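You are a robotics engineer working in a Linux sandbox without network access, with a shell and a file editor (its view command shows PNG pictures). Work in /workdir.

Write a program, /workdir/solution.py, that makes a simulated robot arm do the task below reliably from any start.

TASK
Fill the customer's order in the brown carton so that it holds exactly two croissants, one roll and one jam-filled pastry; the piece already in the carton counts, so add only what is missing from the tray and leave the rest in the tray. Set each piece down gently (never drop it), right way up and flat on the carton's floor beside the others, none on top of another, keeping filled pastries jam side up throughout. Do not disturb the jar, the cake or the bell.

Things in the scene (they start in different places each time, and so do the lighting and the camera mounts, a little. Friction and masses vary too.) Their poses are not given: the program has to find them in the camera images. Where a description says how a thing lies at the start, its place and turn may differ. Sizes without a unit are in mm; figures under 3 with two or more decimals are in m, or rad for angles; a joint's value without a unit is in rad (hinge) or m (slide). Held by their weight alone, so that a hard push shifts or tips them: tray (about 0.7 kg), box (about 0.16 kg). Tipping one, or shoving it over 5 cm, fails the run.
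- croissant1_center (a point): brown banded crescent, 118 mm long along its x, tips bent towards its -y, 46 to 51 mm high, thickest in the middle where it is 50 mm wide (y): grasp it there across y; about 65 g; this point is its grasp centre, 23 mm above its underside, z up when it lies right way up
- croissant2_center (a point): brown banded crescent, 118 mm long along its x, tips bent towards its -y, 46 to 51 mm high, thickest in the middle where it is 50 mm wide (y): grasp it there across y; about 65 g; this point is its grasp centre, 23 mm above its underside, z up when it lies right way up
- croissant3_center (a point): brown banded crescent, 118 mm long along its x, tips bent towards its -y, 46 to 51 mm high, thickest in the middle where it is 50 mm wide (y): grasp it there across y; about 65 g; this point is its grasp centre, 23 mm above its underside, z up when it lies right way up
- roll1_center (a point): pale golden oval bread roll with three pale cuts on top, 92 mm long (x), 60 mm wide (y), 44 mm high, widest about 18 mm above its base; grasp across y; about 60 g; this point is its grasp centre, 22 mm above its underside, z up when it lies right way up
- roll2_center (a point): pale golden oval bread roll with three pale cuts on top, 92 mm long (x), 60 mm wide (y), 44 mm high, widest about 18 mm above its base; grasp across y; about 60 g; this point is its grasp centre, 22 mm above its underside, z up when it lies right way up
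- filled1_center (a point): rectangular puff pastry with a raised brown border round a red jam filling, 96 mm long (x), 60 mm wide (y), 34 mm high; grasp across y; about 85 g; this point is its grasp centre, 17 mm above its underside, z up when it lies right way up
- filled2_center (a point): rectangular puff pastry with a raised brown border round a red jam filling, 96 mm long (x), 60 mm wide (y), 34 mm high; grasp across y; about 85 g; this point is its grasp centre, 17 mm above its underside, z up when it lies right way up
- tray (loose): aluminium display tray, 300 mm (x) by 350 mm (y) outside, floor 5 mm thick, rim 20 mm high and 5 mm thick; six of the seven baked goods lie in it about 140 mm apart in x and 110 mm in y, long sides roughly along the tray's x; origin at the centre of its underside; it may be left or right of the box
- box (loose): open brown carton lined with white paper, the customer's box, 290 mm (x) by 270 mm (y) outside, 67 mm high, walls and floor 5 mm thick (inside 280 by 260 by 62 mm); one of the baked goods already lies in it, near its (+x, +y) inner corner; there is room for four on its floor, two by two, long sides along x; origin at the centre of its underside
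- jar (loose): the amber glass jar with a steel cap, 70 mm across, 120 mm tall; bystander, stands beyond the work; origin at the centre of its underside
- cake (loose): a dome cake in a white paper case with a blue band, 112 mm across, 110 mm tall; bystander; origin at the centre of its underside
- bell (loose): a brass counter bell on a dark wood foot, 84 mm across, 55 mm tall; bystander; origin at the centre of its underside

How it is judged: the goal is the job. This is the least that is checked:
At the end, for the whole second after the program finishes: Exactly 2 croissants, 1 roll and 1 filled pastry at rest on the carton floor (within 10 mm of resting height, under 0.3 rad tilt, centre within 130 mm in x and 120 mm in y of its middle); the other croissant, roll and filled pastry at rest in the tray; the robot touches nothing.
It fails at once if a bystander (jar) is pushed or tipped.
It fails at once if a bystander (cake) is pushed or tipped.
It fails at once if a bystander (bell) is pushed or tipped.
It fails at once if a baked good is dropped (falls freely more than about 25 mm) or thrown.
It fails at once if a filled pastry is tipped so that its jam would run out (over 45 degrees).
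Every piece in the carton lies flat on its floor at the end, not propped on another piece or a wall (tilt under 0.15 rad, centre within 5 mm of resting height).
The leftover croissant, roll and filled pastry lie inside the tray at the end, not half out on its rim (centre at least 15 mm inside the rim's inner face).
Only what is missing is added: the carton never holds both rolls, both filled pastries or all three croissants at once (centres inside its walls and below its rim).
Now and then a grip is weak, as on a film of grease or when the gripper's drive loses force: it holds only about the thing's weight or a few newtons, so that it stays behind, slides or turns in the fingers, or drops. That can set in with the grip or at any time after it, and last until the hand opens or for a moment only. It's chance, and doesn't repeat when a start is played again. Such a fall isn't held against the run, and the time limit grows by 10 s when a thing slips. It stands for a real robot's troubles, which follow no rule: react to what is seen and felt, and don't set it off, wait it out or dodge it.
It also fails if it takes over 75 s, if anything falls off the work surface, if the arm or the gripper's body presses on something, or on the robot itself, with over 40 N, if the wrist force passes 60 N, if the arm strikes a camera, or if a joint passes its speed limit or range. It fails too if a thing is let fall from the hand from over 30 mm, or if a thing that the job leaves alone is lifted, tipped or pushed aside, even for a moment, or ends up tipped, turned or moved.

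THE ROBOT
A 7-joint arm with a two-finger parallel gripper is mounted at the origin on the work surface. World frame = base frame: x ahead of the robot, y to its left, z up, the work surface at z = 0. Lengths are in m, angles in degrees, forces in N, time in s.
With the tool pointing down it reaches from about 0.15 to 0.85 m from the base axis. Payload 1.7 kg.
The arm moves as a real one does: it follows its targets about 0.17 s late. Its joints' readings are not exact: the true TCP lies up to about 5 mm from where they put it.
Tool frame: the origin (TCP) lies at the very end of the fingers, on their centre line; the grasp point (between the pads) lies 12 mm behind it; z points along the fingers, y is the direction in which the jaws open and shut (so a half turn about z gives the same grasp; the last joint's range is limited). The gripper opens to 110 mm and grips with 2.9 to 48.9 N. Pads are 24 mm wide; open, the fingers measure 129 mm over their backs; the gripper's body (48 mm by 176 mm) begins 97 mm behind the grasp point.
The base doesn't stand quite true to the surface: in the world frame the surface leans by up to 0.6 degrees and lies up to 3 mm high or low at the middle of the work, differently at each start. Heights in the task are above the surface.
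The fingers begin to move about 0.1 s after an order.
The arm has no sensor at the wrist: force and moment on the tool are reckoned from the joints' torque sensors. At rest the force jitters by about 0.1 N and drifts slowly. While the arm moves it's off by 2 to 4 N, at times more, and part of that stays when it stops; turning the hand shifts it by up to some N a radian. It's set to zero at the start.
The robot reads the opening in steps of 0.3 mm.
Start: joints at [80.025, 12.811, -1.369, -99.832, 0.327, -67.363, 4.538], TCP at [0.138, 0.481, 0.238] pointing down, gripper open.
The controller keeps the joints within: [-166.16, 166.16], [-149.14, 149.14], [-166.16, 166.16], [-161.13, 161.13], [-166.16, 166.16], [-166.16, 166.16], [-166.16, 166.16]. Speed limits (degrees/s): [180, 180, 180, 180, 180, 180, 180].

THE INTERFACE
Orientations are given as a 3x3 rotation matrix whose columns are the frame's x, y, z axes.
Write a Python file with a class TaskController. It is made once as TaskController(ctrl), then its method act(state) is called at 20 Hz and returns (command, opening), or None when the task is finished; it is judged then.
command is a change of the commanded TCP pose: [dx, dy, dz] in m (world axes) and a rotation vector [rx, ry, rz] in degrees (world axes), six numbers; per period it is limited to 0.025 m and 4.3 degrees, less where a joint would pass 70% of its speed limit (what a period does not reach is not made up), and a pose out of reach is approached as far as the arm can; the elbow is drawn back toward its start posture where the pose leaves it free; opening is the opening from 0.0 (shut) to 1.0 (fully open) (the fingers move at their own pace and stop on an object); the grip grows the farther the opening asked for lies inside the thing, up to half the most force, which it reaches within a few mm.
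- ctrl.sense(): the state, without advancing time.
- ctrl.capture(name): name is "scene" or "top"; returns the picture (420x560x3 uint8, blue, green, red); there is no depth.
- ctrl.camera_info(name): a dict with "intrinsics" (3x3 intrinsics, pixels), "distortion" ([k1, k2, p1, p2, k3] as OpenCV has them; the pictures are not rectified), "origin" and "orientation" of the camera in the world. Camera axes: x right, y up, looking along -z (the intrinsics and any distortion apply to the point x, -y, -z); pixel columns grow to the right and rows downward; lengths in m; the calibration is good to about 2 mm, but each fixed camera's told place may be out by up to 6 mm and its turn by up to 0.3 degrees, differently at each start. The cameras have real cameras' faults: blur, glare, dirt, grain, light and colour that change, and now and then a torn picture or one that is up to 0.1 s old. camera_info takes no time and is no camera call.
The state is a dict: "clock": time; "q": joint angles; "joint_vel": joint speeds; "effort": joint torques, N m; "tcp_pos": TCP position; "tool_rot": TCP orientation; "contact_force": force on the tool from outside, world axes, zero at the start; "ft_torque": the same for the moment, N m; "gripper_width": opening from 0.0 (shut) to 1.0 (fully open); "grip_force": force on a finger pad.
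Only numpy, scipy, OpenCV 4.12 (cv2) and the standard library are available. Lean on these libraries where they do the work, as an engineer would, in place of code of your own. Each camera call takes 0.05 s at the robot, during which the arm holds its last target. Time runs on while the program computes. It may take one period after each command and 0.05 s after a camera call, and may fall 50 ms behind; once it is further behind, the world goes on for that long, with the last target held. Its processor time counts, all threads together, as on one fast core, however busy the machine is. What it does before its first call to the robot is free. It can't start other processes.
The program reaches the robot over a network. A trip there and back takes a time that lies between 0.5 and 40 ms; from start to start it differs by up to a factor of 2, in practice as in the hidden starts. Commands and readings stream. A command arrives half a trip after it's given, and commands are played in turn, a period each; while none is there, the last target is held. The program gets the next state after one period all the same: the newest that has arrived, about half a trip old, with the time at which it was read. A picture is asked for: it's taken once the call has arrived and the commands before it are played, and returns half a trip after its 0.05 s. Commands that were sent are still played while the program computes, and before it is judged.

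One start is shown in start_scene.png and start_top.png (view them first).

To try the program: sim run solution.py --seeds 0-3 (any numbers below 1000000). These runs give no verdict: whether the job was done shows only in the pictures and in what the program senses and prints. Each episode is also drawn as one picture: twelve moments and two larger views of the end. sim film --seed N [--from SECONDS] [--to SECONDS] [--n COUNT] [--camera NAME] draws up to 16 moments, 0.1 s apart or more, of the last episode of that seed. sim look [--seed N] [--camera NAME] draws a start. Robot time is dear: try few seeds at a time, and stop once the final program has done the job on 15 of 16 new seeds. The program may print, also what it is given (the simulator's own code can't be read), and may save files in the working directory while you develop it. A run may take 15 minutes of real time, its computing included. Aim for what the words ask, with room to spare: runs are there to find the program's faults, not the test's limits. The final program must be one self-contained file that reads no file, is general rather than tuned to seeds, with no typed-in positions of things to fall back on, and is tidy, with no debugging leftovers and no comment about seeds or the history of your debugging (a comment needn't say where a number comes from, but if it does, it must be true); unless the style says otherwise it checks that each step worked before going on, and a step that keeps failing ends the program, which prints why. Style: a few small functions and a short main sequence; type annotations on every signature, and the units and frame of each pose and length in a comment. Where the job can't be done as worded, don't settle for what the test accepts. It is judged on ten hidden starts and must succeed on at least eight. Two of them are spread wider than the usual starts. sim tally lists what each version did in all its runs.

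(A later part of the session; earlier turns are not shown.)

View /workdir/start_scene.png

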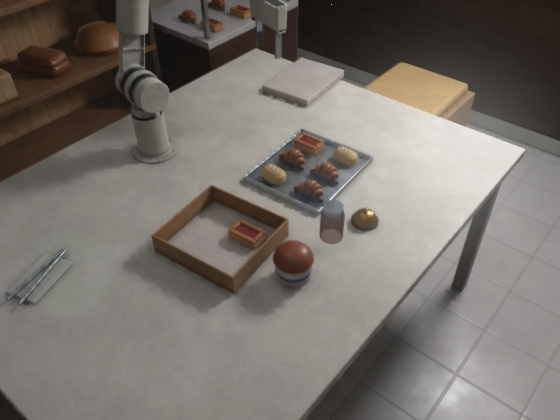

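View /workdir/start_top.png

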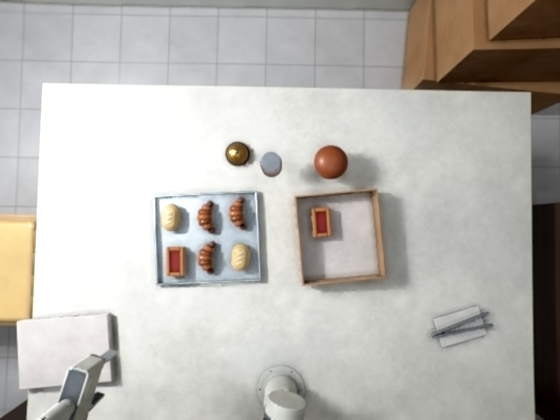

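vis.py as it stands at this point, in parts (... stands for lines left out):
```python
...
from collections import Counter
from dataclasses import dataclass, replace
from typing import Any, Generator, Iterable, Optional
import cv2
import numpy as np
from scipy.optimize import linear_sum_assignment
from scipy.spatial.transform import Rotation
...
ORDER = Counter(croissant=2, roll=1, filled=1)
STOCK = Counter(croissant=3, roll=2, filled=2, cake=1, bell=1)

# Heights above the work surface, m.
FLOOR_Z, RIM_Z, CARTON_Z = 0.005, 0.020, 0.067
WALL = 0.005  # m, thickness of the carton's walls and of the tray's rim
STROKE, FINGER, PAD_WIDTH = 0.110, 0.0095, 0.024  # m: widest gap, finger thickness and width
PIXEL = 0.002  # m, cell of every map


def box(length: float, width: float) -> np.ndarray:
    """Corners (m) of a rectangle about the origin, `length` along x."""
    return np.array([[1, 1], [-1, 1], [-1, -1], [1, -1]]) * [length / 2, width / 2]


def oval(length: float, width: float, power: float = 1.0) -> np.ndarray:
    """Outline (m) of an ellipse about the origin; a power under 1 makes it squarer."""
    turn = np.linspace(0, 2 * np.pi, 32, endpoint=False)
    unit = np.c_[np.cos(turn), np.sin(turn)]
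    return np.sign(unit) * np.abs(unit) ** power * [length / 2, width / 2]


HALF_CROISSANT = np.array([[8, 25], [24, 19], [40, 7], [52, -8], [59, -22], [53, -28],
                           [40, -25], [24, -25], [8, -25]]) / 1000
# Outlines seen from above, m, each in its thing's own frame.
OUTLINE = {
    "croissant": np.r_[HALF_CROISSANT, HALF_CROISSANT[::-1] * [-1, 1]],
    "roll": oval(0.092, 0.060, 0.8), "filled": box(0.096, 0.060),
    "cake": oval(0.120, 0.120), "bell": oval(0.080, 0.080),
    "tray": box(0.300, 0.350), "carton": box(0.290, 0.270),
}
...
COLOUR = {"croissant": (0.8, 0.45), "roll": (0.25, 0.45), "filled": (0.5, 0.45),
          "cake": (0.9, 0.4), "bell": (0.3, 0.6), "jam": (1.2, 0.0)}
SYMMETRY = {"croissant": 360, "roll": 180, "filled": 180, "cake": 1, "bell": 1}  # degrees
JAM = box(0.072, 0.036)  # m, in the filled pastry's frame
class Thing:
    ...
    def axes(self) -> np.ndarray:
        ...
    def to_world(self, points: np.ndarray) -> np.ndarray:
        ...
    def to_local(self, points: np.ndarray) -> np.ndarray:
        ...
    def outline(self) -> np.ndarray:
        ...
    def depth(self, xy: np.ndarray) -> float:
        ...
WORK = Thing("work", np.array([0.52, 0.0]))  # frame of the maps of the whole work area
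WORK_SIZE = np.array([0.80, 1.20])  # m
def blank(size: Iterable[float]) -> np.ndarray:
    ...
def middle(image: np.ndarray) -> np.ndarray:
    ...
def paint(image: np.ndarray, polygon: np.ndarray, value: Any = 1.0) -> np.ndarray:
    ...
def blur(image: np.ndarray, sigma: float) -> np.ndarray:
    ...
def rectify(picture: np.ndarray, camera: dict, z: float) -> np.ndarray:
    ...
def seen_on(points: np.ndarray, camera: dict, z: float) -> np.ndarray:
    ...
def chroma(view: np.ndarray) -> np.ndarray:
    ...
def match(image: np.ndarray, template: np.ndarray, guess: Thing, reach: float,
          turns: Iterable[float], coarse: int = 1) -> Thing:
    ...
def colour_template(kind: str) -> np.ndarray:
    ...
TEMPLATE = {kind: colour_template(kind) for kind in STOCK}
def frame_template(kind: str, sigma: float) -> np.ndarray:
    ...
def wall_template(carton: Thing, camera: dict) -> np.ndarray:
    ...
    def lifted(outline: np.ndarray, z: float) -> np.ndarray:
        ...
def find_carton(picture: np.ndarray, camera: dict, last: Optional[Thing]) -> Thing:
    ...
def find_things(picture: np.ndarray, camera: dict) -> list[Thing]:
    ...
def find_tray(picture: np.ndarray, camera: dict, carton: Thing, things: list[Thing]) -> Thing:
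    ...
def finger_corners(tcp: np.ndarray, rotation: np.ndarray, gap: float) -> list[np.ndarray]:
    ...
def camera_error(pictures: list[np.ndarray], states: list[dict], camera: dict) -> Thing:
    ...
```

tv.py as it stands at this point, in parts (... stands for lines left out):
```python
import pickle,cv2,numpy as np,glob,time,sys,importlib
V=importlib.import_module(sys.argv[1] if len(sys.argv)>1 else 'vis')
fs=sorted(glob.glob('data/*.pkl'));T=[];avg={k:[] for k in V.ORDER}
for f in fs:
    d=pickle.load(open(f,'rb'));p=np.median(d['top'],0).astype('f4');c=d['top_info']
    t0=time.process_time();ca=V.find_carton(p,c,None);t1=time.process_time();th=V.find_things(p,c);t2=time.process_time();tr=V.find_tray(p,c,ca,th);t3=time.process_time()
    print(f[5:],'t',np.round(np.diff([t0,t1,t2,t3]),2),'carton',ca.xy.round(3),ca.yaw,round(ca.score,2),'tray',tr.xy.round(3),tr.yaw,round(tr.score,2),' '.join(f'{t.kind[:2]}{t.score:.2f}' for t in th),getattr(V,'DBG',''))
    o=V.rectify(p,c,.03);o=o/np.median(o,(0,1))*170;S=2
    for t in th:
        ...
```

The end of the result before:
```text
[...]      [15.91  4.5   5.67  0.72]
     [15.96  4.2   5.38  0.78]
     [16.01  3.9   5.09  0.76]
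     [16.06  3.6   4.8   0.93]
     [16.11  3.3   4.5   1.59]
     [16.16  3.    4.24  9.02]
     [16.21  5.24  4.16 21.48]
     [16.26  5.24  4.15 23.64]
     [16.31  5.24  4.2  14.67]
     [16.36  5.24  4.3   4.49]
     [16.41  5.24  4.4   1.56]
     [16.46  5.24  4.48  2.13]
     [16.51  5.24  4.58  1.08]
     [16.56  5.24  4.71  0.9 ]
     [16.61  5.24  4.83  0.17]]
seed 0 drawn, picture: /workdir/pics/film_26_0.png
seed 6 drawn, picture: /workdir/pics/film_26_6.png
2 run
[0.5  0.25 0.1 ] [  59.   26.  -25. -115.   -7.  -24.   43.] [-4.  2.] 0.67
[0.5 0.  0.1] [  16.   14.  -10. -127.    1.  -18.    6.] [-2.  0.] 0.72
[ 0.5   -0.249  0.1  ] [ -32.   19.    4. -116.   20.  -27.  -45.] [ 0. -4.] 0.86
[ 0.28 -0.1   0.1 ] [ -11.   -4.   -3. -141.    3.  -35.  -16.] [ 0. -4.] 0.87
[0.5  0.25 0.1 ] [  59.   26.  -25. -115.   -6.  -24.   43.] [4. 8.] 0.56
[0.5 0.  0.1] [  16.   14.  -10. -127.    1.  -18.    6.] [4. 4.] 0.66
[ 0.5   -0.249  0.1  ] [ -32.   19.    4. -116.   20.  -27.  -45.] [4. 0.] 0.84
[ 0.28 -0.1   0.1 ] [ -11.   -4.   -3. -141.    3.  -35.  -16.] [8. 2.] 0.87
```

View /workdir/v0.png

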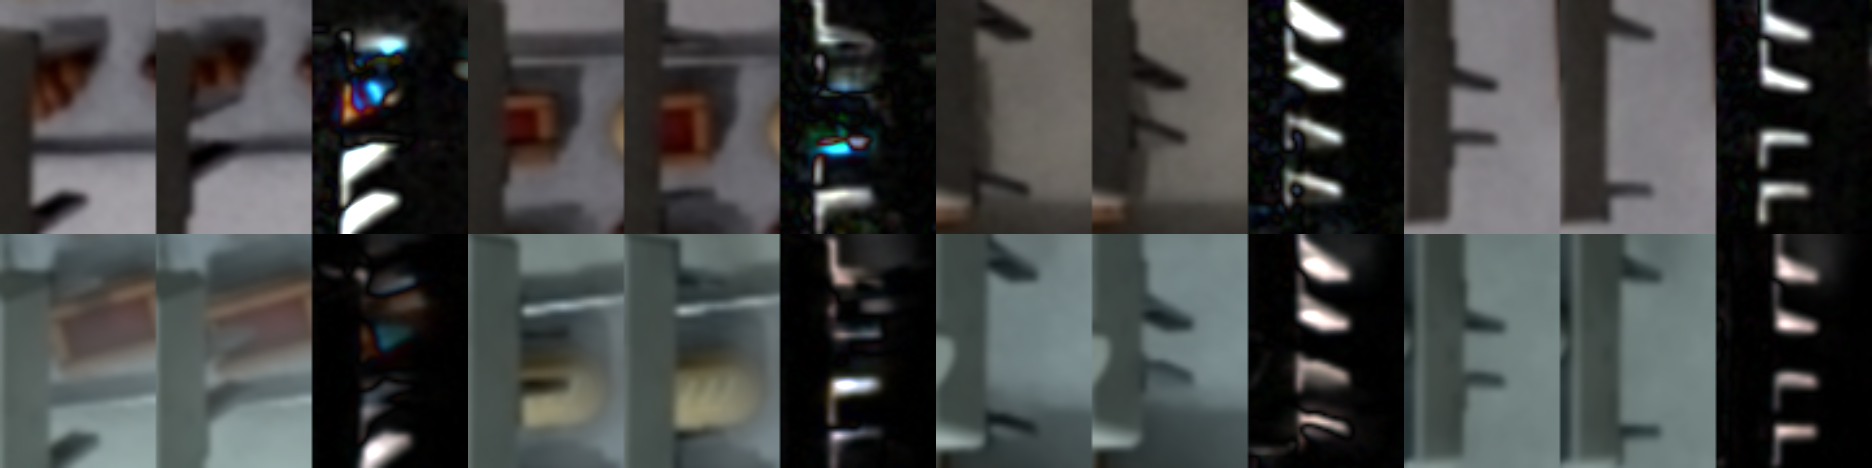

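```bash
cd /workdir; cat > rest.py <<'E'


@dataclass(frozen=True)
class Scene:
    """All that one look shows."""
    carton: Thing
    tray: Thing
    things: list[Thing]  # the baked goods, the cake and the bell

    def pieces(self) -> list[Thing]:
        """The baked goods."""
        return [thing for thing in self.things if thing.kind in ORDER]

    def in_carton(self, piece: Thing) -> bool:
        """Whether a piece's centre is over the carton."""
        return self.carton.depth(piece.xy) > 0

    def in_tray(self, piece: Thing) -> bool:
        """Whether a piece lies well inside the tray's rim."""
        return self.tray.depth(piece.xy) > 0.028 and min(map(self.tray.depth, piece.outline())) > 0


def read_scene(picture: np.ndarray, camera: dict, last: Optional[Scene]) -> Optional[Scene]:
    """The scene in a picture from the top camera, or None if something is not recognised."""
    carton = find_carton(picture, camera, last and last.carton)
    things = find_things(picture, camera)
    if carton.score < 0.5 or sum(t.kind in ORDER and t.score > 0.55 for t in things) < 7:
        return None
    tray = last.tray if last else find_tray(picture, camera, carton, things)
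    return Scene(carton, tray, things) if tray.score > 0.2 else None


# ---------------------------------------------------------------- planning

class Failure(Exception):
    """A step that cannot be done, with the reason."""


@dataclass(frozen=True)
class Grasp:
    """A way to take a piece across its y axis."""
    piece: Thing
    slack: float  # m, from each pad to the piece on the way down
    margin: float  # m, from the fingers to anything else on the way down


def obstacles(scene: Scene, frame: Thing, size: Iterable[float], but: Thing) -> np.ndarray:
    """Map, in `frame`, of the walls, the rim and every thing but one."""
    blocked = blank(size)
    for vessel in (scene.carton, scene.tray):
        inner = vessel.to_world(box(*np.ptp(OUTLINE[vessel.kind], axis=0) - 2 * WALL - PIXEL))
        blocked += paint(paint(blank(size), frame.to_local(vessel.outline())), frame.to_local(inner), 0)
    for thing in scene.things:
        if thing is not but:
            paint(blocked, frame.to_local(thing.outline()))
    return blocked


def clearance(blocked: np.ndarray, footprints: Iterable[Iterable[float]]) -> np.ndarray:
    """Map of the distance (m) to the nearest obstacle from rectangles (m) centred on each cell."""
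    room = cv2.distanceTransform((blocked == 0).astype("u1"), cv2.DIST_L2, 5) * PIXEL
    return np.min([cv2.erode(room, np.ones_like(blank(size), "u1"), borderValue=0)
                   for size in footprints], axis=0)


def clear_of_bystanders(scene: Scene, xy: np.ndarray, yaw: float) -> np.ndarray:
    """Whether the gripper's body, above `xy` (m, world), keeps on this side of the work's far edge."""
    edge = max(scene.carton.outline()[:, 0].max(), scene.tray.outline()[:, 0].max())
    return xy[..., 0] + Thing("hand", np.zeros(2), yaw).outline()[:, 0].max() < edge


def plan_grasp(scene: Scene, piece: Thing) -> Grasp:
    """The opening that keeps the fingers farthest from both the piece and its neighbours."""
    room = clearance(obstacles(scene, piece, (0.12, 0.20), piece), [(PAD_WIDTH, FINGER)])
    column, row = middle(room).astype(int)
    grasps = []
    for slack in np.arange(0.014, 0.003, -0.001):
        offset = round((WIDTH[piece.kind] / 2 + slack + FINGER / 2) / PIXEL)
        outside = min(room[row - offset, column], room[row + offset, column])
        grasps.append(Grasp(piece, slack, min(slack, outside)))
    best = max(grasps, key=lambda grasp: grasp.margin)
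    return best if clear_of_bystanders(scene, piece.xy, piece.yaw) else replace(best, margin=0.0)


def pack(scene: Scene, vessel: Thing, blocked: np.ndarray, kinds: list[str], gap: float,
         turns: tuple[int, ...]) -> Optional[list[Thing]]:
    """Places in a vessel for pieces set down in turn, each with its opened fingers at least
    `gap` (m) from all else, or None. Corners far from the tray are tried first."""
    if not kinds:
        return []
    size = 2 * np.abs(OUTLINE[kinds[0]]).max(axis=0)
    jaws = np.array([PAD_WIDTH, WIDTH[kinds[0]] + 2 * (RELEASE + FINGER)])
    corners = sorted(box(2, 2), key=lambda c: c @ vessel.to_local(scene.tray.xy))
    for turn in turns:
        room = clearance(blocked, [size[::-1], jaws[::-1]] if turn else [size, jaws])
        spots = (np.argwhere(room >= gap)[:, ::-1] - middle(room)) * PIXEL
        spots = spots[clear_of_bystanders(scene, vessel.to_world(spots), vessel.yaw + turn)]
        for corner in corners if len(spots) else []:
            place = Thing(kinds[0], vessel.to_world(spots[np.argmax(spots @ corner)]), vessel.yaw + turn)
            taken = paint(blocked.copy(), vessel.to_local(place.to_world(box(*size))))
            rest = pack(scene, vessel, taken, kinds[1:], gap, turns)
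            if rest is not None:
                return [place, *rest]
    return None


def plan_place(scene: Scene, vessel: Thing, piece: Thing, later: list[str]) -> Thing:
    """The roomiest place for a piece in a vessel that leaves room for the kinds to follow.
    Long sides run along the vessel's x axis unless that is too tight."""
    blocked = obstacles(scene, vessel, np.ptp(OUTLINE[vessel.kind], axis=0), piece)
    for turns, least in (((0,), 0.011), ((0, 90), 0.003)):
        for gap in np.arange(0.022, least, -PIXEL):
            places = pack(scene, vessel, blocked, [piece.kind, *later], gap - 1e-6, turns)
            if places:
                return places[0]
    raise Failure(f"no room for the {piece.kind} in the {vessel.kind}")


def plan_move(scene: Scene) -> Optional[tuple[Grasp, Thing]]:
    """The next piece to move and its place, or None when the order is complete."""
    packed = [p for p in scene.pieces() if scene.in_carton(p)]
    strays = [p for p in scene.pieces() if not scene.in_carton(p) and not scene.in_tray(p)]
    missing = ORDER - Counter(p.kind for p in packed)
    if not missing:
        return None
    kind = strays[0].kind if strays else next(iter(missing))
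    choice = strays[:1] or [p for p in scene.pieces() if p.kind == kind and scene.in_tray(p)]
    grasp = max((plan_grasp(scene, p) for p in choice), key=lambda g: g.margin + 0.03 * g.piece.score)
    later = list((missing - Counter([kind])).elements())
    return grasp, plan_place(scene, scene.carton, grasp.piece, later)


# ---------------------------------------------------------------- motion

Steps = Generator[np.ndarray, None, Any]  # yields one command per period


def pointing_down(yaw: float, lean: float = 0.0) -> Rotation:
    """Tool orientation with its x axis along the line at `yaw`, fingers leaning ahead by `lean`."""
    return Rotation.from_euler("xzy", [180, (yaw + 90) % 180 - 90, -lean], degrees=True)


class Arm:
    """Turns moves into commands and keeps the grip's force."""

    def __init__(self, state: dict) -> None:
        self.state = state
        self.position = np.array(state["tcp_pos"])  # m, world: the commanded TCP
        self.rotation = Rotation.from_matrix(state["tool_rot"])
        self.opening = STROKE  # m, the commanded gap
        self.held: Optional[float] = None  # m, width of the piece in the hand

    def gap(self) -> float:
        """The measured gap between the pads, m."""
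        return self.state["gripper_width"] * STROKE

    def lost(self) -> bool:
        """Whether the fingers have closed on where the held piece was."""
        return self.held is not None and self.gap() < self.held - 0.010

    def step(self, shift: Iterable[float] = (0, 0, 0), turn: Iterable[float] = (0, 0, 0)) -> Steps:
        """One period: shift (m) and turn (rotation vector) the commanded TCP, world axes."""
        if self.held is not None:
            wanted = self.opening + 2e-5 * (self.state["grip_force"] - GRIP)
            self.opening = np.clip(wanted, self.gap() - 0.004, self.gap())
        self.position = self.position + shift
        self.rotation = Rotation.from_rotvec(turn, degrees=True) * self.rotation
        yield np.r_[shift, turn]

    def wait(self, seconds: float) -> Steps:
        """Hold the target."""
        for _ in range(round(seconds / PERIOD)):
            yield from self.step()

    def move(self, goal: Iterable[float], rotation: Optional[Rotation] = None, speed: float = 0.45) -> Steps:
        """Glide straight to `goal` (m, world) at up to `speed` (m/s); stop if the piece is lost."""
        shift = goal - self.position
        turn = ((rotation or self.rotation) * self.rotation.inv()).as_rotvec(degrees=True)
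        length = np.linalg.norm(shift)
        seconds = max(1.5 * length / speed, np.sqrt(6 * length / 1.5), 1.5 * np.linalg.norm(turn) / 70)
        phase = np.linspace(0, 1, int(seconds / PERIOD) + 2)
        for share in np.diff(phase ** 2 * (3 - 2 * phase)):
            if self.lost():
                return
            yield from self.step(share * shift, share * turn)

    def move_z(self, z: float, speed: float = 0.3) -> Steps:
        """Glide straight up or down to height `z` (m, world)."""
        yield from self.move(np.r_[self.position[:2], z], speed=speed)

    def arrive(self, goal: np.ndarray, rotation: Rotation) -> Steps:
        """Move to a pose (m, world) and check that the arm is there."""
        for _ in range(3):
            yield from self.move(goal, rotation)
            for _ in range(16):
                tool = Rotation.from_matrix(self.state["tool_rot"])
                there = (np.linalg.norm(self.state["tcp_pos"] - goal) < 0.002
                         and (tool * rotation.inv()).magnitude() < np.radians(1))
                if there or self.lost():
                    return
                yield from self.step()
            self.position, self.rotation = np.array(self.state["tcp_pos"]), tool
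        raise Failure(f"the arm does not reach {np.round(goal, 3)}")

    def creep(self, z: float) -> Steps:
        """Creep down to height `z` (m, world); on meeting anything, ease off and return True."""
        forces = []
        while self.state["tcp_pos"][2] > z + 0.0005 and not self.lost():
            forces.append(self.state["contact_force"][2])
            if forces[-1] - np.median(forces[:8]) > 3.0:
                rise = self.state["tcp_pos"][2] + 0.0005 - self.position[2]
                yield from self.step([0, 0, rise + 0.004])
                yield from self.step([0, 0, -0.004])
                return True
            if len(forces) > 200:
                raise Failure("the arm does not come down")
            yield from self.step([0, 0, -CREEP * PERIOD * (self.position[2] > z - 0.001)])
        return False

    def spread(self, gap: float) -> Steps:
        """Let go of any piece and bring the pads `gap` (m) apart."""
        self.held, self.opening = None, gap
        for _ in range(40):
            yield from self.step()
            if abs(self.gap() - gap) < 0.001:
                return
        raise Failure("the fingers do not follow")

    def grip(self, width: float) -> Steps:
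        """Close on a piece of about `width` (m); return whether it is between the pads."""
        self.opening = self.gap()
        while self.state["grip_force"] < 2.0 and self.opening > width - 0.022:
            self.opening -= 0.002 if self.opening > width + 0.004 else 0.0007
            yield from self.step()
        yield from self.wait(0.15)
        if self.state["grip_force"] < 0.5:
            return False
        self.held, self.opening = self.gap(), self.gap() - 0.0015
        yield from self.wait(0.25)
        return True


# ---------------------------------------------------------------- the job

class TaskController:
    """Looks, moves one piece, and looks again until the order is complete."""

    def __init__(self, ctrl: Any) -> None:
        self.ctrl = ctrl
        self.camera = dict(ctrl.camera_info("top"))
        self.arm = Arm(ctrl.sense())
        self.steps = self.fill_order()

    def act(self, state: dict) -> Optional[tuple[np.ndarray, float]]:
        """The next command and opening, or None at the end."""
        self.arm.state = state
        try:
            return next(self.steps), float(np.clip(self.arm.opening / STROKE, 0, 1))
        except StopIteration as end:
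            print(end.value)
        except Failure as reason:
            print(f"Stopped: {reason}.")
        return None

    def picture(self) -> np.ndarray:
        """The median of three top pictures, which removes torn ones and some grain."""
        return np.median([self.ctrl.capture("top") for _ in range(3)], axis=0).astype("f4")

    def calibrate(self) -> Steps:
        """Show the fingers to the top camera and shift its told place to agree with the arm."""
        for aside in (0.0, 0.05, -0.05):
            spot = np.array([PARK_X + 0.02, self.camera["origin"][1] + aside, TRAVEL_Z])
            yield from self.arm.arrive(spot, pointing_down(0, lean=8))
            pictures, states = [], []
            for gap in (STROKE, 0.04):
                yield from self.arm.spread(gap)
                yield from self.arm.wait(0.2)
                pictures.append(self.picture())
                states.append(self.arm.state)
            error = camera_error(pictures, states, self.camera)
            if error.score > 0.65:
                self.camera["origin"] = self.camera["origin"] - np.r_[error.xy, 0]
                return
        raise Failure("the top camera does not show the fingers")

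    def look(self, last: Optional[Scene]) -> Steps:
        """Draw the arm back out of the top camera's way and return the scene."""
        yield from self.arm.move(np.array([PARK_X, np.clip(self.arm.position[1], -0.2, 0.2), TRAVEL_Z]),
                                 pointing_down(0))
        for _ in range(3):
            yield from self.arm.wait(0.2)
            scene = read_scene(self.picture(), self.camera, last)
            if scene:
                return scene
        raise Failure("the carton, the tray and the seven pieces are not all recognised")

    def pick(self, grasp: Grasp, floor: float) -> Steps:
        """Take a piece that lies at height `floor` (m); return whether it is held."""
        arm, piece = self.arm, grasp.piece
        arm.opening = WIDTH[piece.kind] + 2 * grasp.slack
        yield from arm.arrive(np.r_[piece.xy, TRAVEL_Z], pointing_down(piece.yaw))
        yield from arm.move_z(floor + TIP_Z + (0.004 if grasp.margin > 0.006 else 0.014), speed=0.2)
        if (yield from arm.creep(floor + TIP_Z)):
            yield from arm.move_z(arm.position[2] + 0.004)
        return (yield from arm.grip(WIDTH[piece.kind]))

    def place(self, place: Thing, z: float) -> Steps:
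        """Carry the held piece to its place and lower it until it rests, with the TCP at about
        height `z` (m); return whether it stayed in the hand."""
        arm = self.arm
        yield from arm.move_z(TRAVEL_Z)
        yield from arm.arrive(np.r_[place.xy, TRAVEL_Z], pointing_down(place.yaw))
        yield from arm.move_z(z + 0.006, speed=0.15)
        yield from arm.creep(z - 0.008)
        return not arm.lost()

    def transfer(self, grasp: Grasp, place: Thing, floor: float) -> Steps:
        """Move one piece from height `floor` (m), and leave the empty hand above the work."""
        arm, width = self.arm, WIDTH[grasp.piece.kind]
        if not (yield from self.pick(grasp, floor)):
            print(f"The fingers missed the {place.kind}.")
        elif not (yield from self.place(place, arm.state["tcp_pos"][2] - floor + FLOOR_Z)):
            print(f"The {place.kind} slipped out of the fingers.")
        yield from arm.spread(max(width, arm.gap()) + 2 * RELEASE)
        yield from arm.move_z(TRAVEL_Z)

    def fill_order(self) -> Steps:
        """The main sequence; each look checks the move before it."""
        yield from self.calibrate()
        scene = None
        for _ in range(MAX_MOVES + 1):
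            scene = yield from self.look(scene)
            move = plan_move(scene)
            if move is None:
                return "The order is complete."
            grasp, place = move
            yield from self.transfer(grasp, place, FLOOR_Z)
        raise Failure("the pieces keep slipping or landing badly")
E
python3 - <<'E'
s=open('vis.py').read()
s=s.replace('''    "tray": box(0.300, 0.350), "carton": box(0.290, 0.270),''','''    "tray": box(0.300, 0.350), "carton": box(0.290, 0.270), "hand": box(0.048, 0.176),''')
s=s.replace('''PIXEL = 0.002  # m, cell of every map
''','''PIXEL = 0.002  # m, cell of every map
WIDTH = {"croissant": 0.050, "roll": 0.060, "filled": 0.060}  # m, between the pads

PERIOD = 0.05  # s
TRAVEL_Z = 0.105  # m, TCP height at which a held piece clears the carton
TIP_Z = 0.009  # m, fingertips above the underside of a piece in the grasp
PARK_X = 0.25  # m, TCP x at which the arm hides nothing from the top camera
RELEASE = 0.004  # m, how far each pad leaves a piece that is set down
CREEP = 0.006  # m/s, slow enough for the stiff arm to meet a floor
GRIP = 10.0  # N
MAX_MOVES = 7
''')
open('solution.py','w').write(s+open('rest.py').read())
E
cat > dbg_tail.py <<'E'

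import pickle, time
_T=TaskController
class TaskController(_T):
    def __init__(s,c):
        super().__init__(c); s.log=[]; s.looks=[]; s.lastplace=None; s.id=f"{c.camera_info('top')['origin'][0]:.5f}"[2:]; s.o0=s.camera['origin'].copy(); print('id',s.id)
    def save(s): pickle.dump(dict(log=s.log,looks=s.looks,cam=s.camera),open(f'ex/r{s.id}.pkl','wb'))
    def act(s,st):
        r=super().act(st); s.log.append(dict(st,cmd=s.arm.position.copy(),op=s.arm.opening,held=s.arm.held))
        if r is None: s.save()
        return r
    def t(s): return f"{s.arm.state['clock']:5.1f}"
    def picture(s):
        p=super().picture(); s.looks.append(p.astype('u1')); return p
    def calibrate(s):
        yield from super().calibrate(); print(s.t(),'calib',((s.o0-s.camera['origin'])*1e3).round(1))
    def look(s,*a):
        sc=yield from super().look(*a)
        m=''
        if s.lastplace is not None:
            p=min(sc.pieces(),key=lambda p:np.linalg.norm(p.xy-s.lastplace.xy)); m=f"err {(s.lastplace.to_local(p.xy)*1e3).round(1)} {(p.yaw-s.lastplace.yaw+90)%180-90:.0f}"
        print(s.t(),'look',m,'carton',sc.carton.xy.round(3),round(sc.carton.yaw,1),' '.join(f"{p.kind[0]}{'C' if sc.in_carton(p) else 'T' if sc.in_tray(p) else '?'}{p.score:.2f}" for p in sc.pieces()))
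        return sc
    def transfer(s,g,pl,*a):
        s.lastplace=pl; n=len(s.log); t0=s.t()
        r=yield from super().transfer(g,pl,*a)
        L=s.log[n:]; H=[l for l in L if l['held']]
        m=''
        if H: m=f"w {H[0]['held']*1e3:.1f}->{H[-1]['gripper_width']*110:.1f} F {min(l['grip_force'] for l in H):.1f}..{max(l['grip_force'] for l in H):.1f} z {H[0]['tcp_pos'][2]*1e3:.1f}->{H[-1]['tcp_pos'][2]*1e3:.1f}"
        print(t0,g.piece.kind,g.piece.xy.round(3),f"{g.piece.yaw:.0f} margin {g.margin*1e3:.0f} ->",pl.xy.round(3),f"{pl.yaw:.0f}",m,f"Fz {max(l['contact_force'][2] for l in L):.0f}")
        return r
E
cat > go.sh <<'E'
cat solution.py dbg_tail.py > dbg.py; sim run dbg.py --seeds $1
E
cat > tp.py <<'E'
import pickle,glob,time,cv2,numpy as np,solution as V
from dataclasses import replace
T=[]
for f in sorted(glob.glob('data/*.pkl')):
    d=pickle.load(open(f,'rb'));sc=V.read_scene(np.median(d['top'],0).astype('f4'),d['top_info'],None);o=[]
    while True:
        t=time.process_time();m=V.plan_move(sc)
        if not m:break
        g,p=m;o.append(f'{p.kind[0]} m{g.margin*1e3:.0f} {time.process_time()-t:.2f}s')
        sc=replace(sc,things=[x for x in sc.things if x is not g.piece]+[replace(p,score=1)])
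    print(o);T.append(V.obstacles(sc,sc.carton,(.3,.3),None).clip(0,1)*255)
cv2.imwrite('v0.png',np.vstack([np.hstack(T[i:i+10]) for i in (0,10)]))
E
python3 tp.py; sh go.sh 0-1
```

View /workdir/v0.png

```text
['c m14 0.00s', 'r m14 0.00s', 'f m14 0.00s']
['c m14 0.00s', 'c m13 0.00s', 'r m12 0.00s']
['c m14 0.00s', 'c m14 0.00s', 'f m14 0.00s']
['c m14 0.00s', 'r m14 0.00s', 'f m14 0.00s']
['c m14 0.00s', 'r m14 0.00s', 'f m14 0.00s']
['c m14 0.01s', 'r m14 0.00s', 'f m14 0.00s']
['c m14 0.03s', 'c m14 0.00s', 'r m14 0.00s']
['c m14 0.01s', 'c m13 0.00s', 'r m14 0.00s']
['c m14 0.00s', 'r m14 0.00s', 'f m10 0.00s']
['c m14 0.00s', 'r m13 0.00s', 'f m14 0.00s']
['c m14 0.00s', 'r m14 0.00s', 'f m14 0.00s']
['c m14 0.00s', 'r m14 0.00s', 'f m14 0.00s']
['c m14 0.01s', 'r m14 0.00s', 'f m14 0.00s']
['c m14 0.01s', 'c m12 0.00s', 'f m14 0.00s']
['c m14 0.00s', 'c m13 0.00s', 'f m10 0.00s']
['c m14 0.01s', 'c m14 0.00s', 'f m6 0.00s']
['c m14 0.10s', 'c m13 0.03s', 'r m14 0.00s']
['c m14 0.00s', 'c m14 0.00s', 'f m13 0.00s']
['c m14 0.00s', 'c m14 0.00s', 'f m14 0.00s']
['c m14 0.00s', 'r m14 0.00s', 'f m14 0.00s']
seed 0: stopped at 75.00 s: out of time (75.0 s, 2.99 s of it while the program computed)
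  peaks (forces smoothed over 0.04 s; joint_speed as a share of its limit): {'wrist_N': 7.51, 'joint_speed': 0.39}
  printed:
    id 53237
      3.5 calib [6. 4. 0.]
      4.2 look  carton [ 0.58  -0.269] 3.0 cC0.94 cT0.92 fT0.93 rT0.93 rT0.97 fT0.91 cC0.73
      4.2 roll [0.496 0.028] -4 margin 14 -> [ 0.512 -0.337] 3 w 57.7->57.7 F 1.9..24.5 z 12.9->10.7 Fz 8
     16.4 look err [ 2.4 -1.2] 0 carton [ 0.58  -0.269] 3.0 cC0.94 cT0.92 fT0.93 fT0.91 rT0.97 rC0.96 c?0.73
    The fingers missed the croissant.
     16.4 croissant [ 0.695 -0.399] 195 margin 14 -> [ 0.64  -0.336] 3  Fz 2
     26.1 look err [ 51.5 -65.3] 12 carton [ 0.58  -0.269] 3.0 cC0.94 cT0.92 fT0.93 rT0.97 fT0.91 rC0.96 c?0.73
    The fingers missed the croissant.
     26.1 croissant [ 0.695 -0.399] 195 margin 14 -> [ 0.64  -0.336] 3  Fz 2
     35.8 look err [ 51.5 -65.3] 12 carton [ 0.58  -0.269] 3.0 cC0.93 cT0.92 fT0.93 fT0.91 rT0.97 rC0.96 c?0.73
    The fingers missed the croissant.
     35.8 croissant [ 0.695 -0.399] 195 margin 14 -> [ 0.64  -0.336] 3  Fz 2
     45.5 look err [ 51.5 -65.3] 12 carton [ 0.58  -0.269] 3.0 cC0.94 cT0.92 fT0.93 fT0.91 rT0.97 rC0.96 c?0.73
    The fingers missed the croissant.
     45.5 croissant [ 0.695 -0.399] 195 margin 14 -> [ 0.64  -0.336] 3  Fz 2
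     55.2 look err [ 51.5 -65.4] 12 carton [ 0.58  -0.269] 3.0 cC0.94 cT0.92 fT0.93 fT0.91 rT0.97 rC0.96 c?0.73
    The fingers missed the croissant.
     55.2 croissant [ 0.695 -0.399] 195 margin 14 -> [ 0.64  -0.336] 3  Fz 3
     64.9 look err [ 53.4 -64.3] 14 carton [ 0.58  -0.269] 3.0 cC0.94 cT0.92 fT0.93 fT0.91 rT0.97 rC0.96 cC0.73
seed 1: ran (42.58 s, 1.78 s of it while the program computed)
  peaks (forces smoothed over 0.04 s; joint_speed as a share of its limit): {'wrist_N': 8.58, 'joint_speed': 0.38}
  printed:
    id 52564
      3.4 calib [ 0. 10.  0.]
      4.1 look  carton [0.543 0.304] -1.2 fT0.97 fT0.97 cT0.93 cT0.93 cT0.93 rT0.94 rC0.95
      4.1 croissant [ 0.473 -0.139] 10 margin 14 -> [0.605 0.266] -1 w 49.7->49.7 F 7.3..24.4 z 12.9->11.3 Fz 9
     16.5 look err [-2.5  1.6] -0 carton [0.543 0.304] -1.2 fT0.97 fT0.97 cT0.93 cT0.92 cC0.92 rT0.94 rC0.95
     16.5 croissant [ 0.61  -0.122] 2 margin 14 -> [0.491 0.377] -1 w 49.7->49.7 F 5.0..24.4 z 12.8->13.5 Fz 8
     29.0 look err [-4.9  1.1] -0 carton [0.543 0.304] -1.2 fT0.97 fT0.97 cT0.93 cC0.93 cC0.92 rT0.95 rC0.95
     29.0 filled [ 0.6   -0.011] 9 margin 14 -> [0.473 0.287] -1 w 59.8->59.8 F 1.5..24.4 z 12.8->13.8 Fz 6
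     40.6 look err [-5.   2.8] -0 carton [0.543 0.304] -1.2 fT0.97 fC0.96 cT0.93 cC0.93 cC0.92 rT0.94 rC0.95
    The order is complete.
seed 0 drawn, picture: /workdir/pics/film_28_0.png
seed 1 drawn, picture: /workdir/pics/film_28_1.png
2 run
[ WARN:0@10.643] global loadsave.cpp:1063 imwrite_ Unsupported depth image for selected encoder is fallbacked to CV_8U.
```

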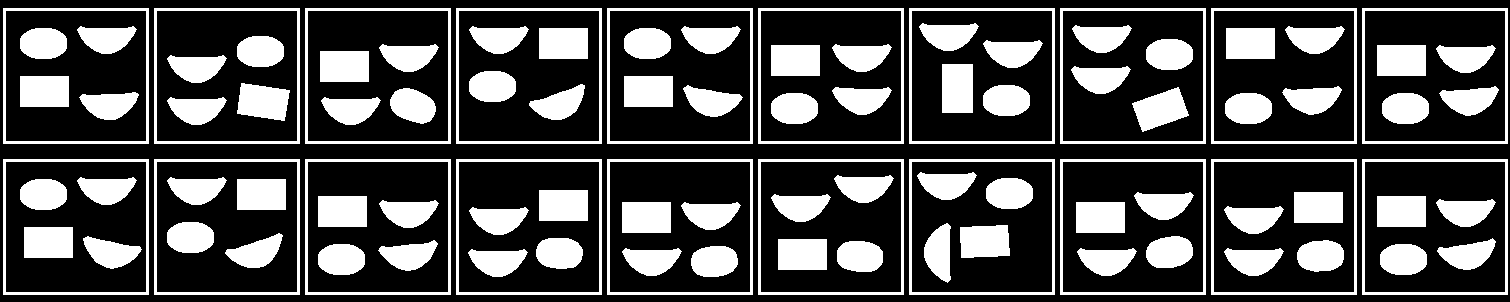

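```bash
cd /workdir; cat > lg.py <<'E'
import pickle,sys,numpy as np
d=pickle.load(open(f'ex/r{sys.argv[1]}.pkl','rb'));a,b=map(float,sys.argv[2:4]);k=int(sys.argv[4]) if len(sys.argv)>4 else 1
for l in d['log'][::k]:
    if a<=l['clock']<=b: print(f"{l['clock']:.2f}",(l['tcp_pos']*1e3).round(1),f"cz {l['cmd'][2]*1e3:.1f} op {l['op']*1e3:.1f} w {l['gripper_width']*110:.1f} g {l['grip_force']:.1f}",l['contact_force'].round(1))
E
python3 lg.py 52564 28.9 40 2; python3 lg.py 52564 32.5 34.5
```

View /workdir/pics/film_28_1.png

```text
28.93 [257.4 206.  105.7] cz 105.0 op 58.0 w 58.0 g 0.0 [-4.4  1.2 -0.8]
29.02 [252.1 202.  105.6] cz 105.0 op 88.0 w 58.0 g 0.0 [-3.5  2.   0.7]
29.77 [250.1 200.  105. ] cz 105.0 op 88.0 w 58.0 g 0.0 [-3.9  1.6  0.3]
29.88 [250.8 199.1 105. ] cz 105.0 op 88.0 w 63.5 g 0.0 [-5.1  1.8 -0.5]
29.98 [257.6 195.  105.2] cz 105.0 op 88.0 w 78.1 g 0.0 [-7.3  1.4 -0.4]
30.07 [272.5 187.  105.3] cz 105.0 op 88.0 w 86.6 g 0.0 [-5.7  1.1  0.9]
30.18 [294.3 174.4 105.4] cz 105.0 op 88.0 w 87.9 g 0.0 [-5.8  1.8  0.2]
30.27 [322.1 158.2 105.5] cz 105.0 op 88.0 w 87.9 g 0.0 [-6.3  1.6 -0.4]
30.38 [354.5 139.1 105.6] cz 105.0 op 88.0 w 87.9 g 0.0 [-5.3  1.3  0.7]
30.48 [390.  118.1 105.7] cz 105.0 op 88.0 w 87.9 g 0.0 [-5.9  1.8 -0.2]
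30.57 [427.   95.5 105.7] cz 105.0 op 88.0 w 87.9 g 0.0 [-4.7  1.3 -0.9]
30.68 [463.8  72.1 105.8] cz 105.0 op 88.0 w 87.9 g 0.0 [-5.1  0.9  0.3]
30.77 [499.   50.5 105.7] cz 105.0 op 88.0 w 87.9 g 0.0 [-5.3  0.2  0.1]
30.88 [530.9  31.2 105.5] cz 105.0 op 88.0 w 87.9 g 0.0 [-4.9  0.9 -0.1]
30.98 [558.2  14.3 105.3] cz 105.0 op 88.0 w 87.9 g 0.0 [-3.9  0.9  0.2]
31.07 [579.3   1.  105.1] cz 105.0 op 88.0 w 87.9 g 0.0 [-4.7  0.8 -0.5]
31.18 [592.7  -7.6 104.8] cz 105.0 op 88.0 w 87.9 g 0.0 [-4.2  0.1  0.3]
31.27 [597.8 -10.6 104.7] cz 105.0 op 88.0 w 87.9 g 0.0 [-4.9 -0.7  0.7]
31.38 [599.  -10.5 105. ] cz 100.2 op 88.0 w 87.9 g 0.0 [-4.7  0.1 -0. ]
31.48 [599.5 -10.2 104.9] cz 87.8 op 88.0 w 87.9 g 0.0 [-5.3 -0.1  0.4]
31.57 [601.1 -10.2 102.8] cz 70.8 op 88.0 w 87.9 g 0.0 [-5.9  0.7  2.2]
31.68 [601.7 -10.3  93.5] cz 52.2 op 88.0 w 87.9 g 0.0 [-4.1  0.3  0.8]
31.77 [600.9 -10.5  77.9] cz 35.2 op 88.0 w 87.9 g 0.0 [-5.3  0.6  1.4]
31.88 [600.4 -10.6  60. ] cz 22.8 op 88.0 w 87.9 g 0.0 [-4.4  0.1  0.8]
31.98 [600.  -10.6  42.7] cz 18.0 op 88.0 w 87.9 g 0.0 [-3.9  0.8  2. ]
32.08 [599.7 -10.6  28.5] cz 17.4 op 88.0 w 87.9 g 0.0 [-5.4 -0.1  0.3]
32.17 [599.6 -10.7  20.7] cz 16.8 op 88.0 w 87.9 g 0.0 [-3.6 -0.3  0.5]
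32.27 [600.2 -10.8  18.4] cz 16.2 op 88.0 w 87.9 g 0.0 [-3.8 -0.5  2. ]
32.38 [600.7 -10.8  17.8] cz 15.6 op 88.0 w 87.9 g 0.0 [-4.5  1.   1.8]
32.48 [600.7 -10.7  17.2] cz 15.0 op 88.0 w 87.9 g 0.0 [-4.6  0.6  2.3]
32.58 [600.6 -10.7  16.4] cz 14.4 op 88.0 w 87.9 g 0.0 [-4.8  0.2  1.2]
32.67 [600.5 -10.7  15.6] cz 13.8 op 88.0 w 87.9 g 0.0 [-4.2  0.2  1.7]
32.77 [600.5 -10.8  14.9] cz 13.2 op 88.0 w 87.9 g 0.0 [-5.   0.6  1.7]
32.88 [600.4 -10.8  14.2] cz 12.9 op 85.9 w 87.9 g 0.0 [-4.3  0.   1.7]
32.98 [600.4 -10.7  13.5] cz 12.9 op 81.9 w 87.9 g 0.0 [-4.1  0.1  2.2]
33.08 [600.3 -10.8  13.1] cz 12.9 op 77.9 w 86.0 g 0.0 [-4.9  0.   1.8]
33.17 [600.3 -10.8  12.9] cz 12.9 op 73.9 w 82.1 g 0.0 [-4.6  0.1  2. ]
33.27 [600.3 -10.8  12.6] cz 12.9 op 69.9 w 78.1 g 0.0 [-4.7  0.1  1.8]
33.38 [600.2 -10.8  12.4] cz 12.9 op 65.9 w 74.1 g 0.0 [-4.5 -0.4  1.8]
33.48 [600.1 -10.8  12.2] cz 12.9 op 63.2 w 70.2 g 0.0 [-4.6 -0.1  1.3]
33.58 [600.  -10.8  12.1] cz 12.9 op 61.8 w 66.2 g 0.1 [-4.9 -0.   1.4]
33.67 [600.1 -10.8  12.4] cz 12.9 op 60.4 w 63.5 g 0.1 [-4.6 -0.2  0.7]
33.77 [600.2 -10.8  12.6] cz 12.9 op 59.0 w 61.9 g 0.0 [-4.   0.3  0.7]
33.88 [600.3 -10.8  12.8] cz 12.9 op 57.6 w 60.4 g 0.1 [-4.5  0.2  0.3]
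33.98 [600.3 -10.7  12.8] cz 12.9 op 57.6 w 59.8 g 24.4 [-4.2 -0.1 -0.1]
34.08 [600.3 -10.7  12.8] cz 12.9 op 58.6 w 59.8 g 24.4 [-4.2 -0.2 -0.2]
34.17 [600.3 -10.7  12.8] cz 12.9 op 59.2 w 59.8 g 24.4 [-4.2  0.  -0.4]
34.27 [600.3 -10.7  12.8] cz 12.9 op 59.7 w 59.8 g 24.4 [-4.2  0.1 -0.3]
34.38 [600.3 -10.7  12.8] cz 18.8 op 59.8 w 59.8 g 16.1 [-4.3 -0.1 -0.5]
34.48 [600.4 -10.7  13.1] cz 33.7 op 59.6 w 59.8 g 2.2 [-4.3 -0.2 -0.7]
34.58 [599.3 -10.7  16.4] cz 53.6 op 59.2 w 59.8 g 3.1 [-3.9  0.  -1.6]
34.67 [598.6 -10.8  27.4] cz 74.6 op 59.3 w 59.8 g 14.0 [-4.2 -0.2 -3.2]
34.77 [599.8 -10.8  45.5] cz 92.5 op 59.7 w 59.8 g 21.9 [-4.2  0.3 -3. ]
34.88 [600.4 -10.8  65.8] cz 103.4 op 59.8 w 59.8 g 14.2 [-3.1  0.3 -2.5]
34.98 [600.8 -10.8  84.7] cz 105.0 op 59.6 w 59.8 g 2.5 [-4.1 -0.6 -0.7]
35.08 [601.2 -10.8  98.4] cz 105.0 op 59.3 w 59.8 g 2.9 [-4.1  0.4 -1.5]
35.17 [600.6 -10.  103.8] cz 105.0 op 59.3 w 59.8 g 13.5 [-3.7 -0.7 -1.3]
35.27 [596.8  -2.  104.8] cz 105.0 op 59.7 w 59.8 g 21.8 [-3.5 -1.9 -1.7]
35.38 [588.7  16.4 104.4] cz 105.0 op 59.8 w 59.8 g 14.8 [-2.9 -1.2 -0.6]
35.48 [577.7  43.  104.5] cz 105.0 op 59.6 w 59.8 g 2.7 [-3.  -0.1 -0.8]
35.58 [564.1  75.6 104.7] cz 105.0 op 59.3 w 59.8 g 2.7 [-3.1 -2.  -1.4]
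35.67 [548.8 112.1 104.8] cz 105.0 op 59.3 w 59.8 g 12.9 [-3.5 -1.4 -1.5]
35.77 [532.6 149.5 105. ] cz 105.0 op 59.7 w 59.8 g 21.7 [-3.  -1.1 -1. ]
35.88 [516.6 186.8 105. ] cz 105.0 op 59.8 w 59.8 g 15.4 [-4.7 -1.3 -1.2]
35.98 [501.8 221.3 105. ] cz 105.0 op 59.6 w 59.8 g 2.9 [-4.7 -1.   0.3]
36.08 [488.6 250.1 105. ] cz 105.0 op 59.3 w 59.8 g 2.4 [-4.   0.5 -1.6]
36.17 [479.3 271.4 105.3] cz 105.0 op 59.2 w 59.8 g 12.2 [-5.2  0.1 -0. ]
36.27 [474.2 282.9 105.4] cz 105.0 op 59.6 w 59.8 g 21.6 [-4.3  0.5 -0.5]
36.38 [472.9 286.1 105.3] cz 104.2 op 59.8 w 59.8 g 16.2 [-4.  -0.1 -0.9]
36.48 [472.9 286.8 105.1] cz 98.6 op 59.6 w 59.8 g 3.1 [-4.2 -1.1 -1.3]
36.58 [472.8 286.8 104.4] cz 88.7 op 59.3 w 59.8 g 2.0 [-3.8 -1.1 -1.2]
36.67 [474.2 287.5 101.3] cz 76.0 op 59.2 w 59.8 g 11.3 [-4.6 -0.9  0.6]
36.77 [474.1 287.5  93. ] cz 61.9 op 59.6 w 59.8 g 21.4 [-3.3  0.7 -0.1]
36.88 [473.5 287.3  81.2] cz 47.8 op 59.8 w 59.8 g 17.2 [-5.5  1.3  0.6]
36.98 [473.1 287.2  67.6] cz 35.1 op 59.7 w 59.8 g 3.4 [-5.   0.9  0.6]
37.08 [472.9 287.2  53.5] cz 25.2 op 59.3 w 59.8 g 1.6 [-5.1  0.2  1.3]
37.17 [472.7 287.2  40.5] cz 19.6 op 59.2 w 59.8 g 10.3 [-3.6  1.  -0.1]
37.27 [472.7 287.1  29.7] cz 18.5 op 59.6 w 59.8 g 21.2 [-3.9  1.3  1.1]
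37.38 [472.6 287.   22.6] cz 17.9 op 59.8 w 59.8 g 18.4 [-5.6  1.6 -1. ]
37.48 [472.8 287.1  19.6] cz 17.3 op 59.7 w 59.8 g 3.8 [-4.4  0.1  0.3]
37.58 [473.2 287.3  18.8] cz 16.7 op 59.3 w 59.8 g 1.5 [-4.8  0.7  0.1]
37.67 [473.3 287.3  18.2] cz 16.1 op 59.2 w 59.8 g 9.8 [-4.4  0.7 -0.1]
37.77 [473.3 287.2  17.5] cz 15.5 op 59.5 w 59.8 g 21.0 [-4.5  0.5  0.3]
37.88 [473.3 287.1  16.7] cz 14.9 op 59.8 w 59.8 g 18.9 [-4.9  1.2  0.1]
37.98 [473.2 287.1  16. ] cz 14.3 op 59.7 w 59.8 g 3.9 [-4.6  1.6  0.2]
38.08 [473.1 287.1  15.3] cz 13.7 op 59.3 w 59.8 g 1.5 [-4.2  1.   0.3]
38.17 [473.1 287.2  14.7] cz 13.1 op 59.2 w 59.8 g 9.7 [-4.2  1.1  0.6]
38.27 [473.  287.2  14. ] cz 12.5 op 59.5 w 59.8 g 20.9 [-2.5  0.6  0.3]
38.38 [473.  287.2  13.8] cz 14.3 op 59.8 w 59.8 g 19.0 [-4.6 -0.3  5.7]
38.48 [473.  287.2  13.8] cz 14.3 op 68.0 w 59.8 g 4.1 [-3.3 -0.4  1.1]
38.58 [472.9 287.1  14. ] cz 14.3 op 68.0 w 60.4 g 0.0 [-3.3  0.5  1. ]
38.67 [472.9 287.   14. ] cz 14.3 op 68.0 w 66.8 g 0.0 [-3.2  0.7  1.1]
38.77 [472.8 287.   14. ] cz 20.1 op 68.0 w 67.7 g 0.0 [-3.3  0.9  1.2]
38.88 [472.5 286.9  14. ] cz 34.8 op 68.0 w 68.0 g 0.0 [-3.4  0.6  0.9]
38.98 [471.7 286.3  17.4] cz 54.4 op 68.0 w 68.0 g 0.0 [-4.   0.3 -0.8]
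39.08 [471.9 286.5  28.7] cz 75.1 op 68.0 w 68.0 g 0.0 [-5.4  1.2 -1.3]
39.17 [472.7 286.9  46.4] cz 92.7 op 68.0 w 68.0 g 0.0 [-4.6  0.1 -1.1]
39.27 [473.1 287.2  66.2] cz 103.5 op 68.0 w 68.0 g 0.0 [-4.4 -0.2 -0.9]
39.38 [473.5 287.5  84.9] cz 105.0 op 68.0 w 68.0 g 0.0 [-4.8  1.  -0. ]
39.48 [473.8 287.7  98.3] cz 105.0 op 68.0 w 68.0 g 0.0 [-5.1  1.4 -0.5]
39.58 [472.6 287.4 103.9] cz 105.0 op 68.0 w 68.0 g 0.0 [-3.1  1.6 -1.1]
39.67 [463.8 283.8 104.7] cz 105.0 op 68.0 w 68.0 g 0.0 [-3.7  1.3  0.5]
39.77 [446.1 276.7 104.4] cz 105.0 op 68.0 w 68.0 g 0.0 [-3.3  1.7  0.9]
39.88 [421.4 267.1 104.6] cz 105.0 op 68.0 w 68.0 g 0.0 [-3.2  1.9 -0.7]
39.98 [391.7 255.7 105. ] cz 105.0 op 68.0 w 68.0 g 0.0 [-2.6  0.7 -0.3]
32.52 [600.7 -10.7  16.8] cz 14.7 op 88.0 w 87.9 g 0.0 [-5.2  0.6  1.9]
32.58 [600.6 -10.7  16.4] cz 14.4 op 88.0 w 87.9 g 0.0 [-4.8  0.2  1.2]
32.62 [600.6 -10.7  16. ] cz 14.1 op 88.0 w 87.9 g 0.0 [-4.8  0.1  2. ]
32.67 [600.5 -10.7  15.6] cz 13.8 op 88.0 w 87.9 g 0.0 [-4.2  0.2  1.7]
32.73 [600.5 -10.7  15.2] cz 13.5 op 88.0 w 87.9 g 0.0 [-4.7  0.1  2.4]
32.77 [600.5 -10.8  14.9] cz 13.2 op 88.0 w 87.9 g 0.0 [-5.   0.6  1.7]
32.83 [600.4 -10.8  14.5] cz 12.9 op 88.0 w 87.9 g 0.0 [-4.3  0.9  1.1]
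32.88 [600.4 -10.8  14.2] cz 12.9 op 85.9 w 87.9 g 0.0 [-4.3  0.   1.7]
32.92 [600.4 -10.8  13.8] cz 12.9 op 83.9 w 87.9 g 0.0 [-4.   0.3  1.5]
32.98 [600.4 -10.7  13.5] cz 12.9 op 81.9 w 87.9 g 0.0 [-4.1  0.1  2.2]
33.02 [600.4 -10.8  13.3] cz 12.9 op 79.9 w 87.6 g 0.0 [-4.4 -0.1  1.7]
33.08 [600.3 -10.8  13.1] cz 12.9 op 77.9 w 86.0 g 0.0 [-4.9  0.   1.8]
33.12 [600.3 -10.8  13. ] cz 12.9 op 75.9 w 84.2 g 0.0 [-4.8 -0.1  1.3]
33.17 [600.3 -10.8  12.9] cz 12.9 op 73.9 w 82.1 g 0.0 [-4.6  0.1  2. ]
33.23 [600.3 -10.8  12.7] cz 12.9 op 71.9 w 80.2 g 0.0 [-4.7  0.   1.9]
33.27 [600.3 -10.8  12.6] cz 12.9 op 69.9 w 78.1 g 0.0 [-4.7  0.1  1.8]
33.33 [600.2 -10.8  12.5] cz 12.9 op 67.9 w 76.3 g 0.0 [-4.5  0.   2.1]
33.38 [600.2 -10.8  12.4] cz 12.9 op 65.9 w 74.1 g 0.0 [-4.5 -0.4  1.8]
33.42 [600.1 -10.8  12.3] cz 12.9 op 63.9 w 72.3 g 0.0 [-4.4 -0.1  1.4]
33.48 [600.1 -10.8  12.2] cz 12.9 op 63.2 w 70.2 g 0.0 [-4.6 -0.1  1.3]
33.52 [600.1 -10.8  12.1] cz 12.9 op 62.5 w 68.0 g 0.0 [-5.   0.3  1.5]
33.58 [600.  -10.8  12.1] cz 12.9 op 61.8 w 66.2 g 0.1 [-4.9 -0.   1.4]
33.62 [600.1 -10.8  12.2] cz 12.9 op 61.1 w 64.4 g 0.1 [-5.  -0.   1.1]
33.67 [600.1 -10.8  12.4] cz 12.9 op 60.4 w 63.5 g 0.1 [-4.6 -0.2  0.7]
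33.73 [600.2 -10.8  12.5] cz 12.9 op 59.7 w 62.5 g 0.0 [-4.4 -0.1  0.8]
33.77 [600.2 -10.8  12.6] cz 12.9 op 59.0 w 61.9 g 0.0 [-4.   0.3  0.7]
33.83 [600.3 -10.8  12.7] cz 12.9 op 58.3 w 61.0 g 0.1 [-4.4  0.4  0.5]
33.88 [600.3 -10.8  12.8] cz 12.9 op 57.6 w 60.4 g 0.1 [-4.5  0.2  0.3]
33.92 [600.3 -10.8  12.8] cz 12.9 op 57.6 w 59.8 g 9.8 [-4.5  0.4 -0.3]
33.98 [600.3 -10.7  12.8] cz 12.9 op 57.6 w 59.8 g 24.4 [-4.2 -0.1 -0.1]
34.02 [600.3 -10.7  12.8] cz 12.9 op 57.6 w 59.8 g 24.4 [-4.1 -0.1 -0.3]
34.08 [600.3 -10.7  12.8] cz 12.9 op 58.6 w 59.8 g 24.4 [-4.2 -0.2 -0.2]
34.12 [600.3 -10.7  12.8] cz 12.9 op 58.9 w 59.8 g 24.4 [-4.1 -0.1 -0.4]
34.17 [600.3 -10.7  12.8] cz 12.9 op 59.2 w 59.8 g 24.4 [-4.2  0.  -0.4]
34.23 [600.3 -10.7  12.8] cz 12.9 op 59.4 w 59.8 g 24.4 [-4.1  0.1 -0.4]
34.27 [600.3 -10.7  12.8] cz 12.9 op 59.7 w 59.8 g 24.4 [-4.2  0.1 -0.3]
34.33 [600.3 -10.7  12.8] cz 14.5 op 59.8 w 59.8 g 24.1 [-4.2 -0.  -0.5]
34.38 [600.3 -10.7  12.8] cz 18.8 op 59.8 w 59.8 g 16.1 [-4.3 -0.1 -0.5]
34.42 [600.3 -10.7  12.8] cz 25.4 op 59.7 w 59.8 g 6.0 [-4.3 -0.1 -0.6]
34.48 [600.4 -10.7  13.1] cz 33.7 op 59.6 w 59.8 g 2.2 [-4.3 -0.2 -0.7]
```

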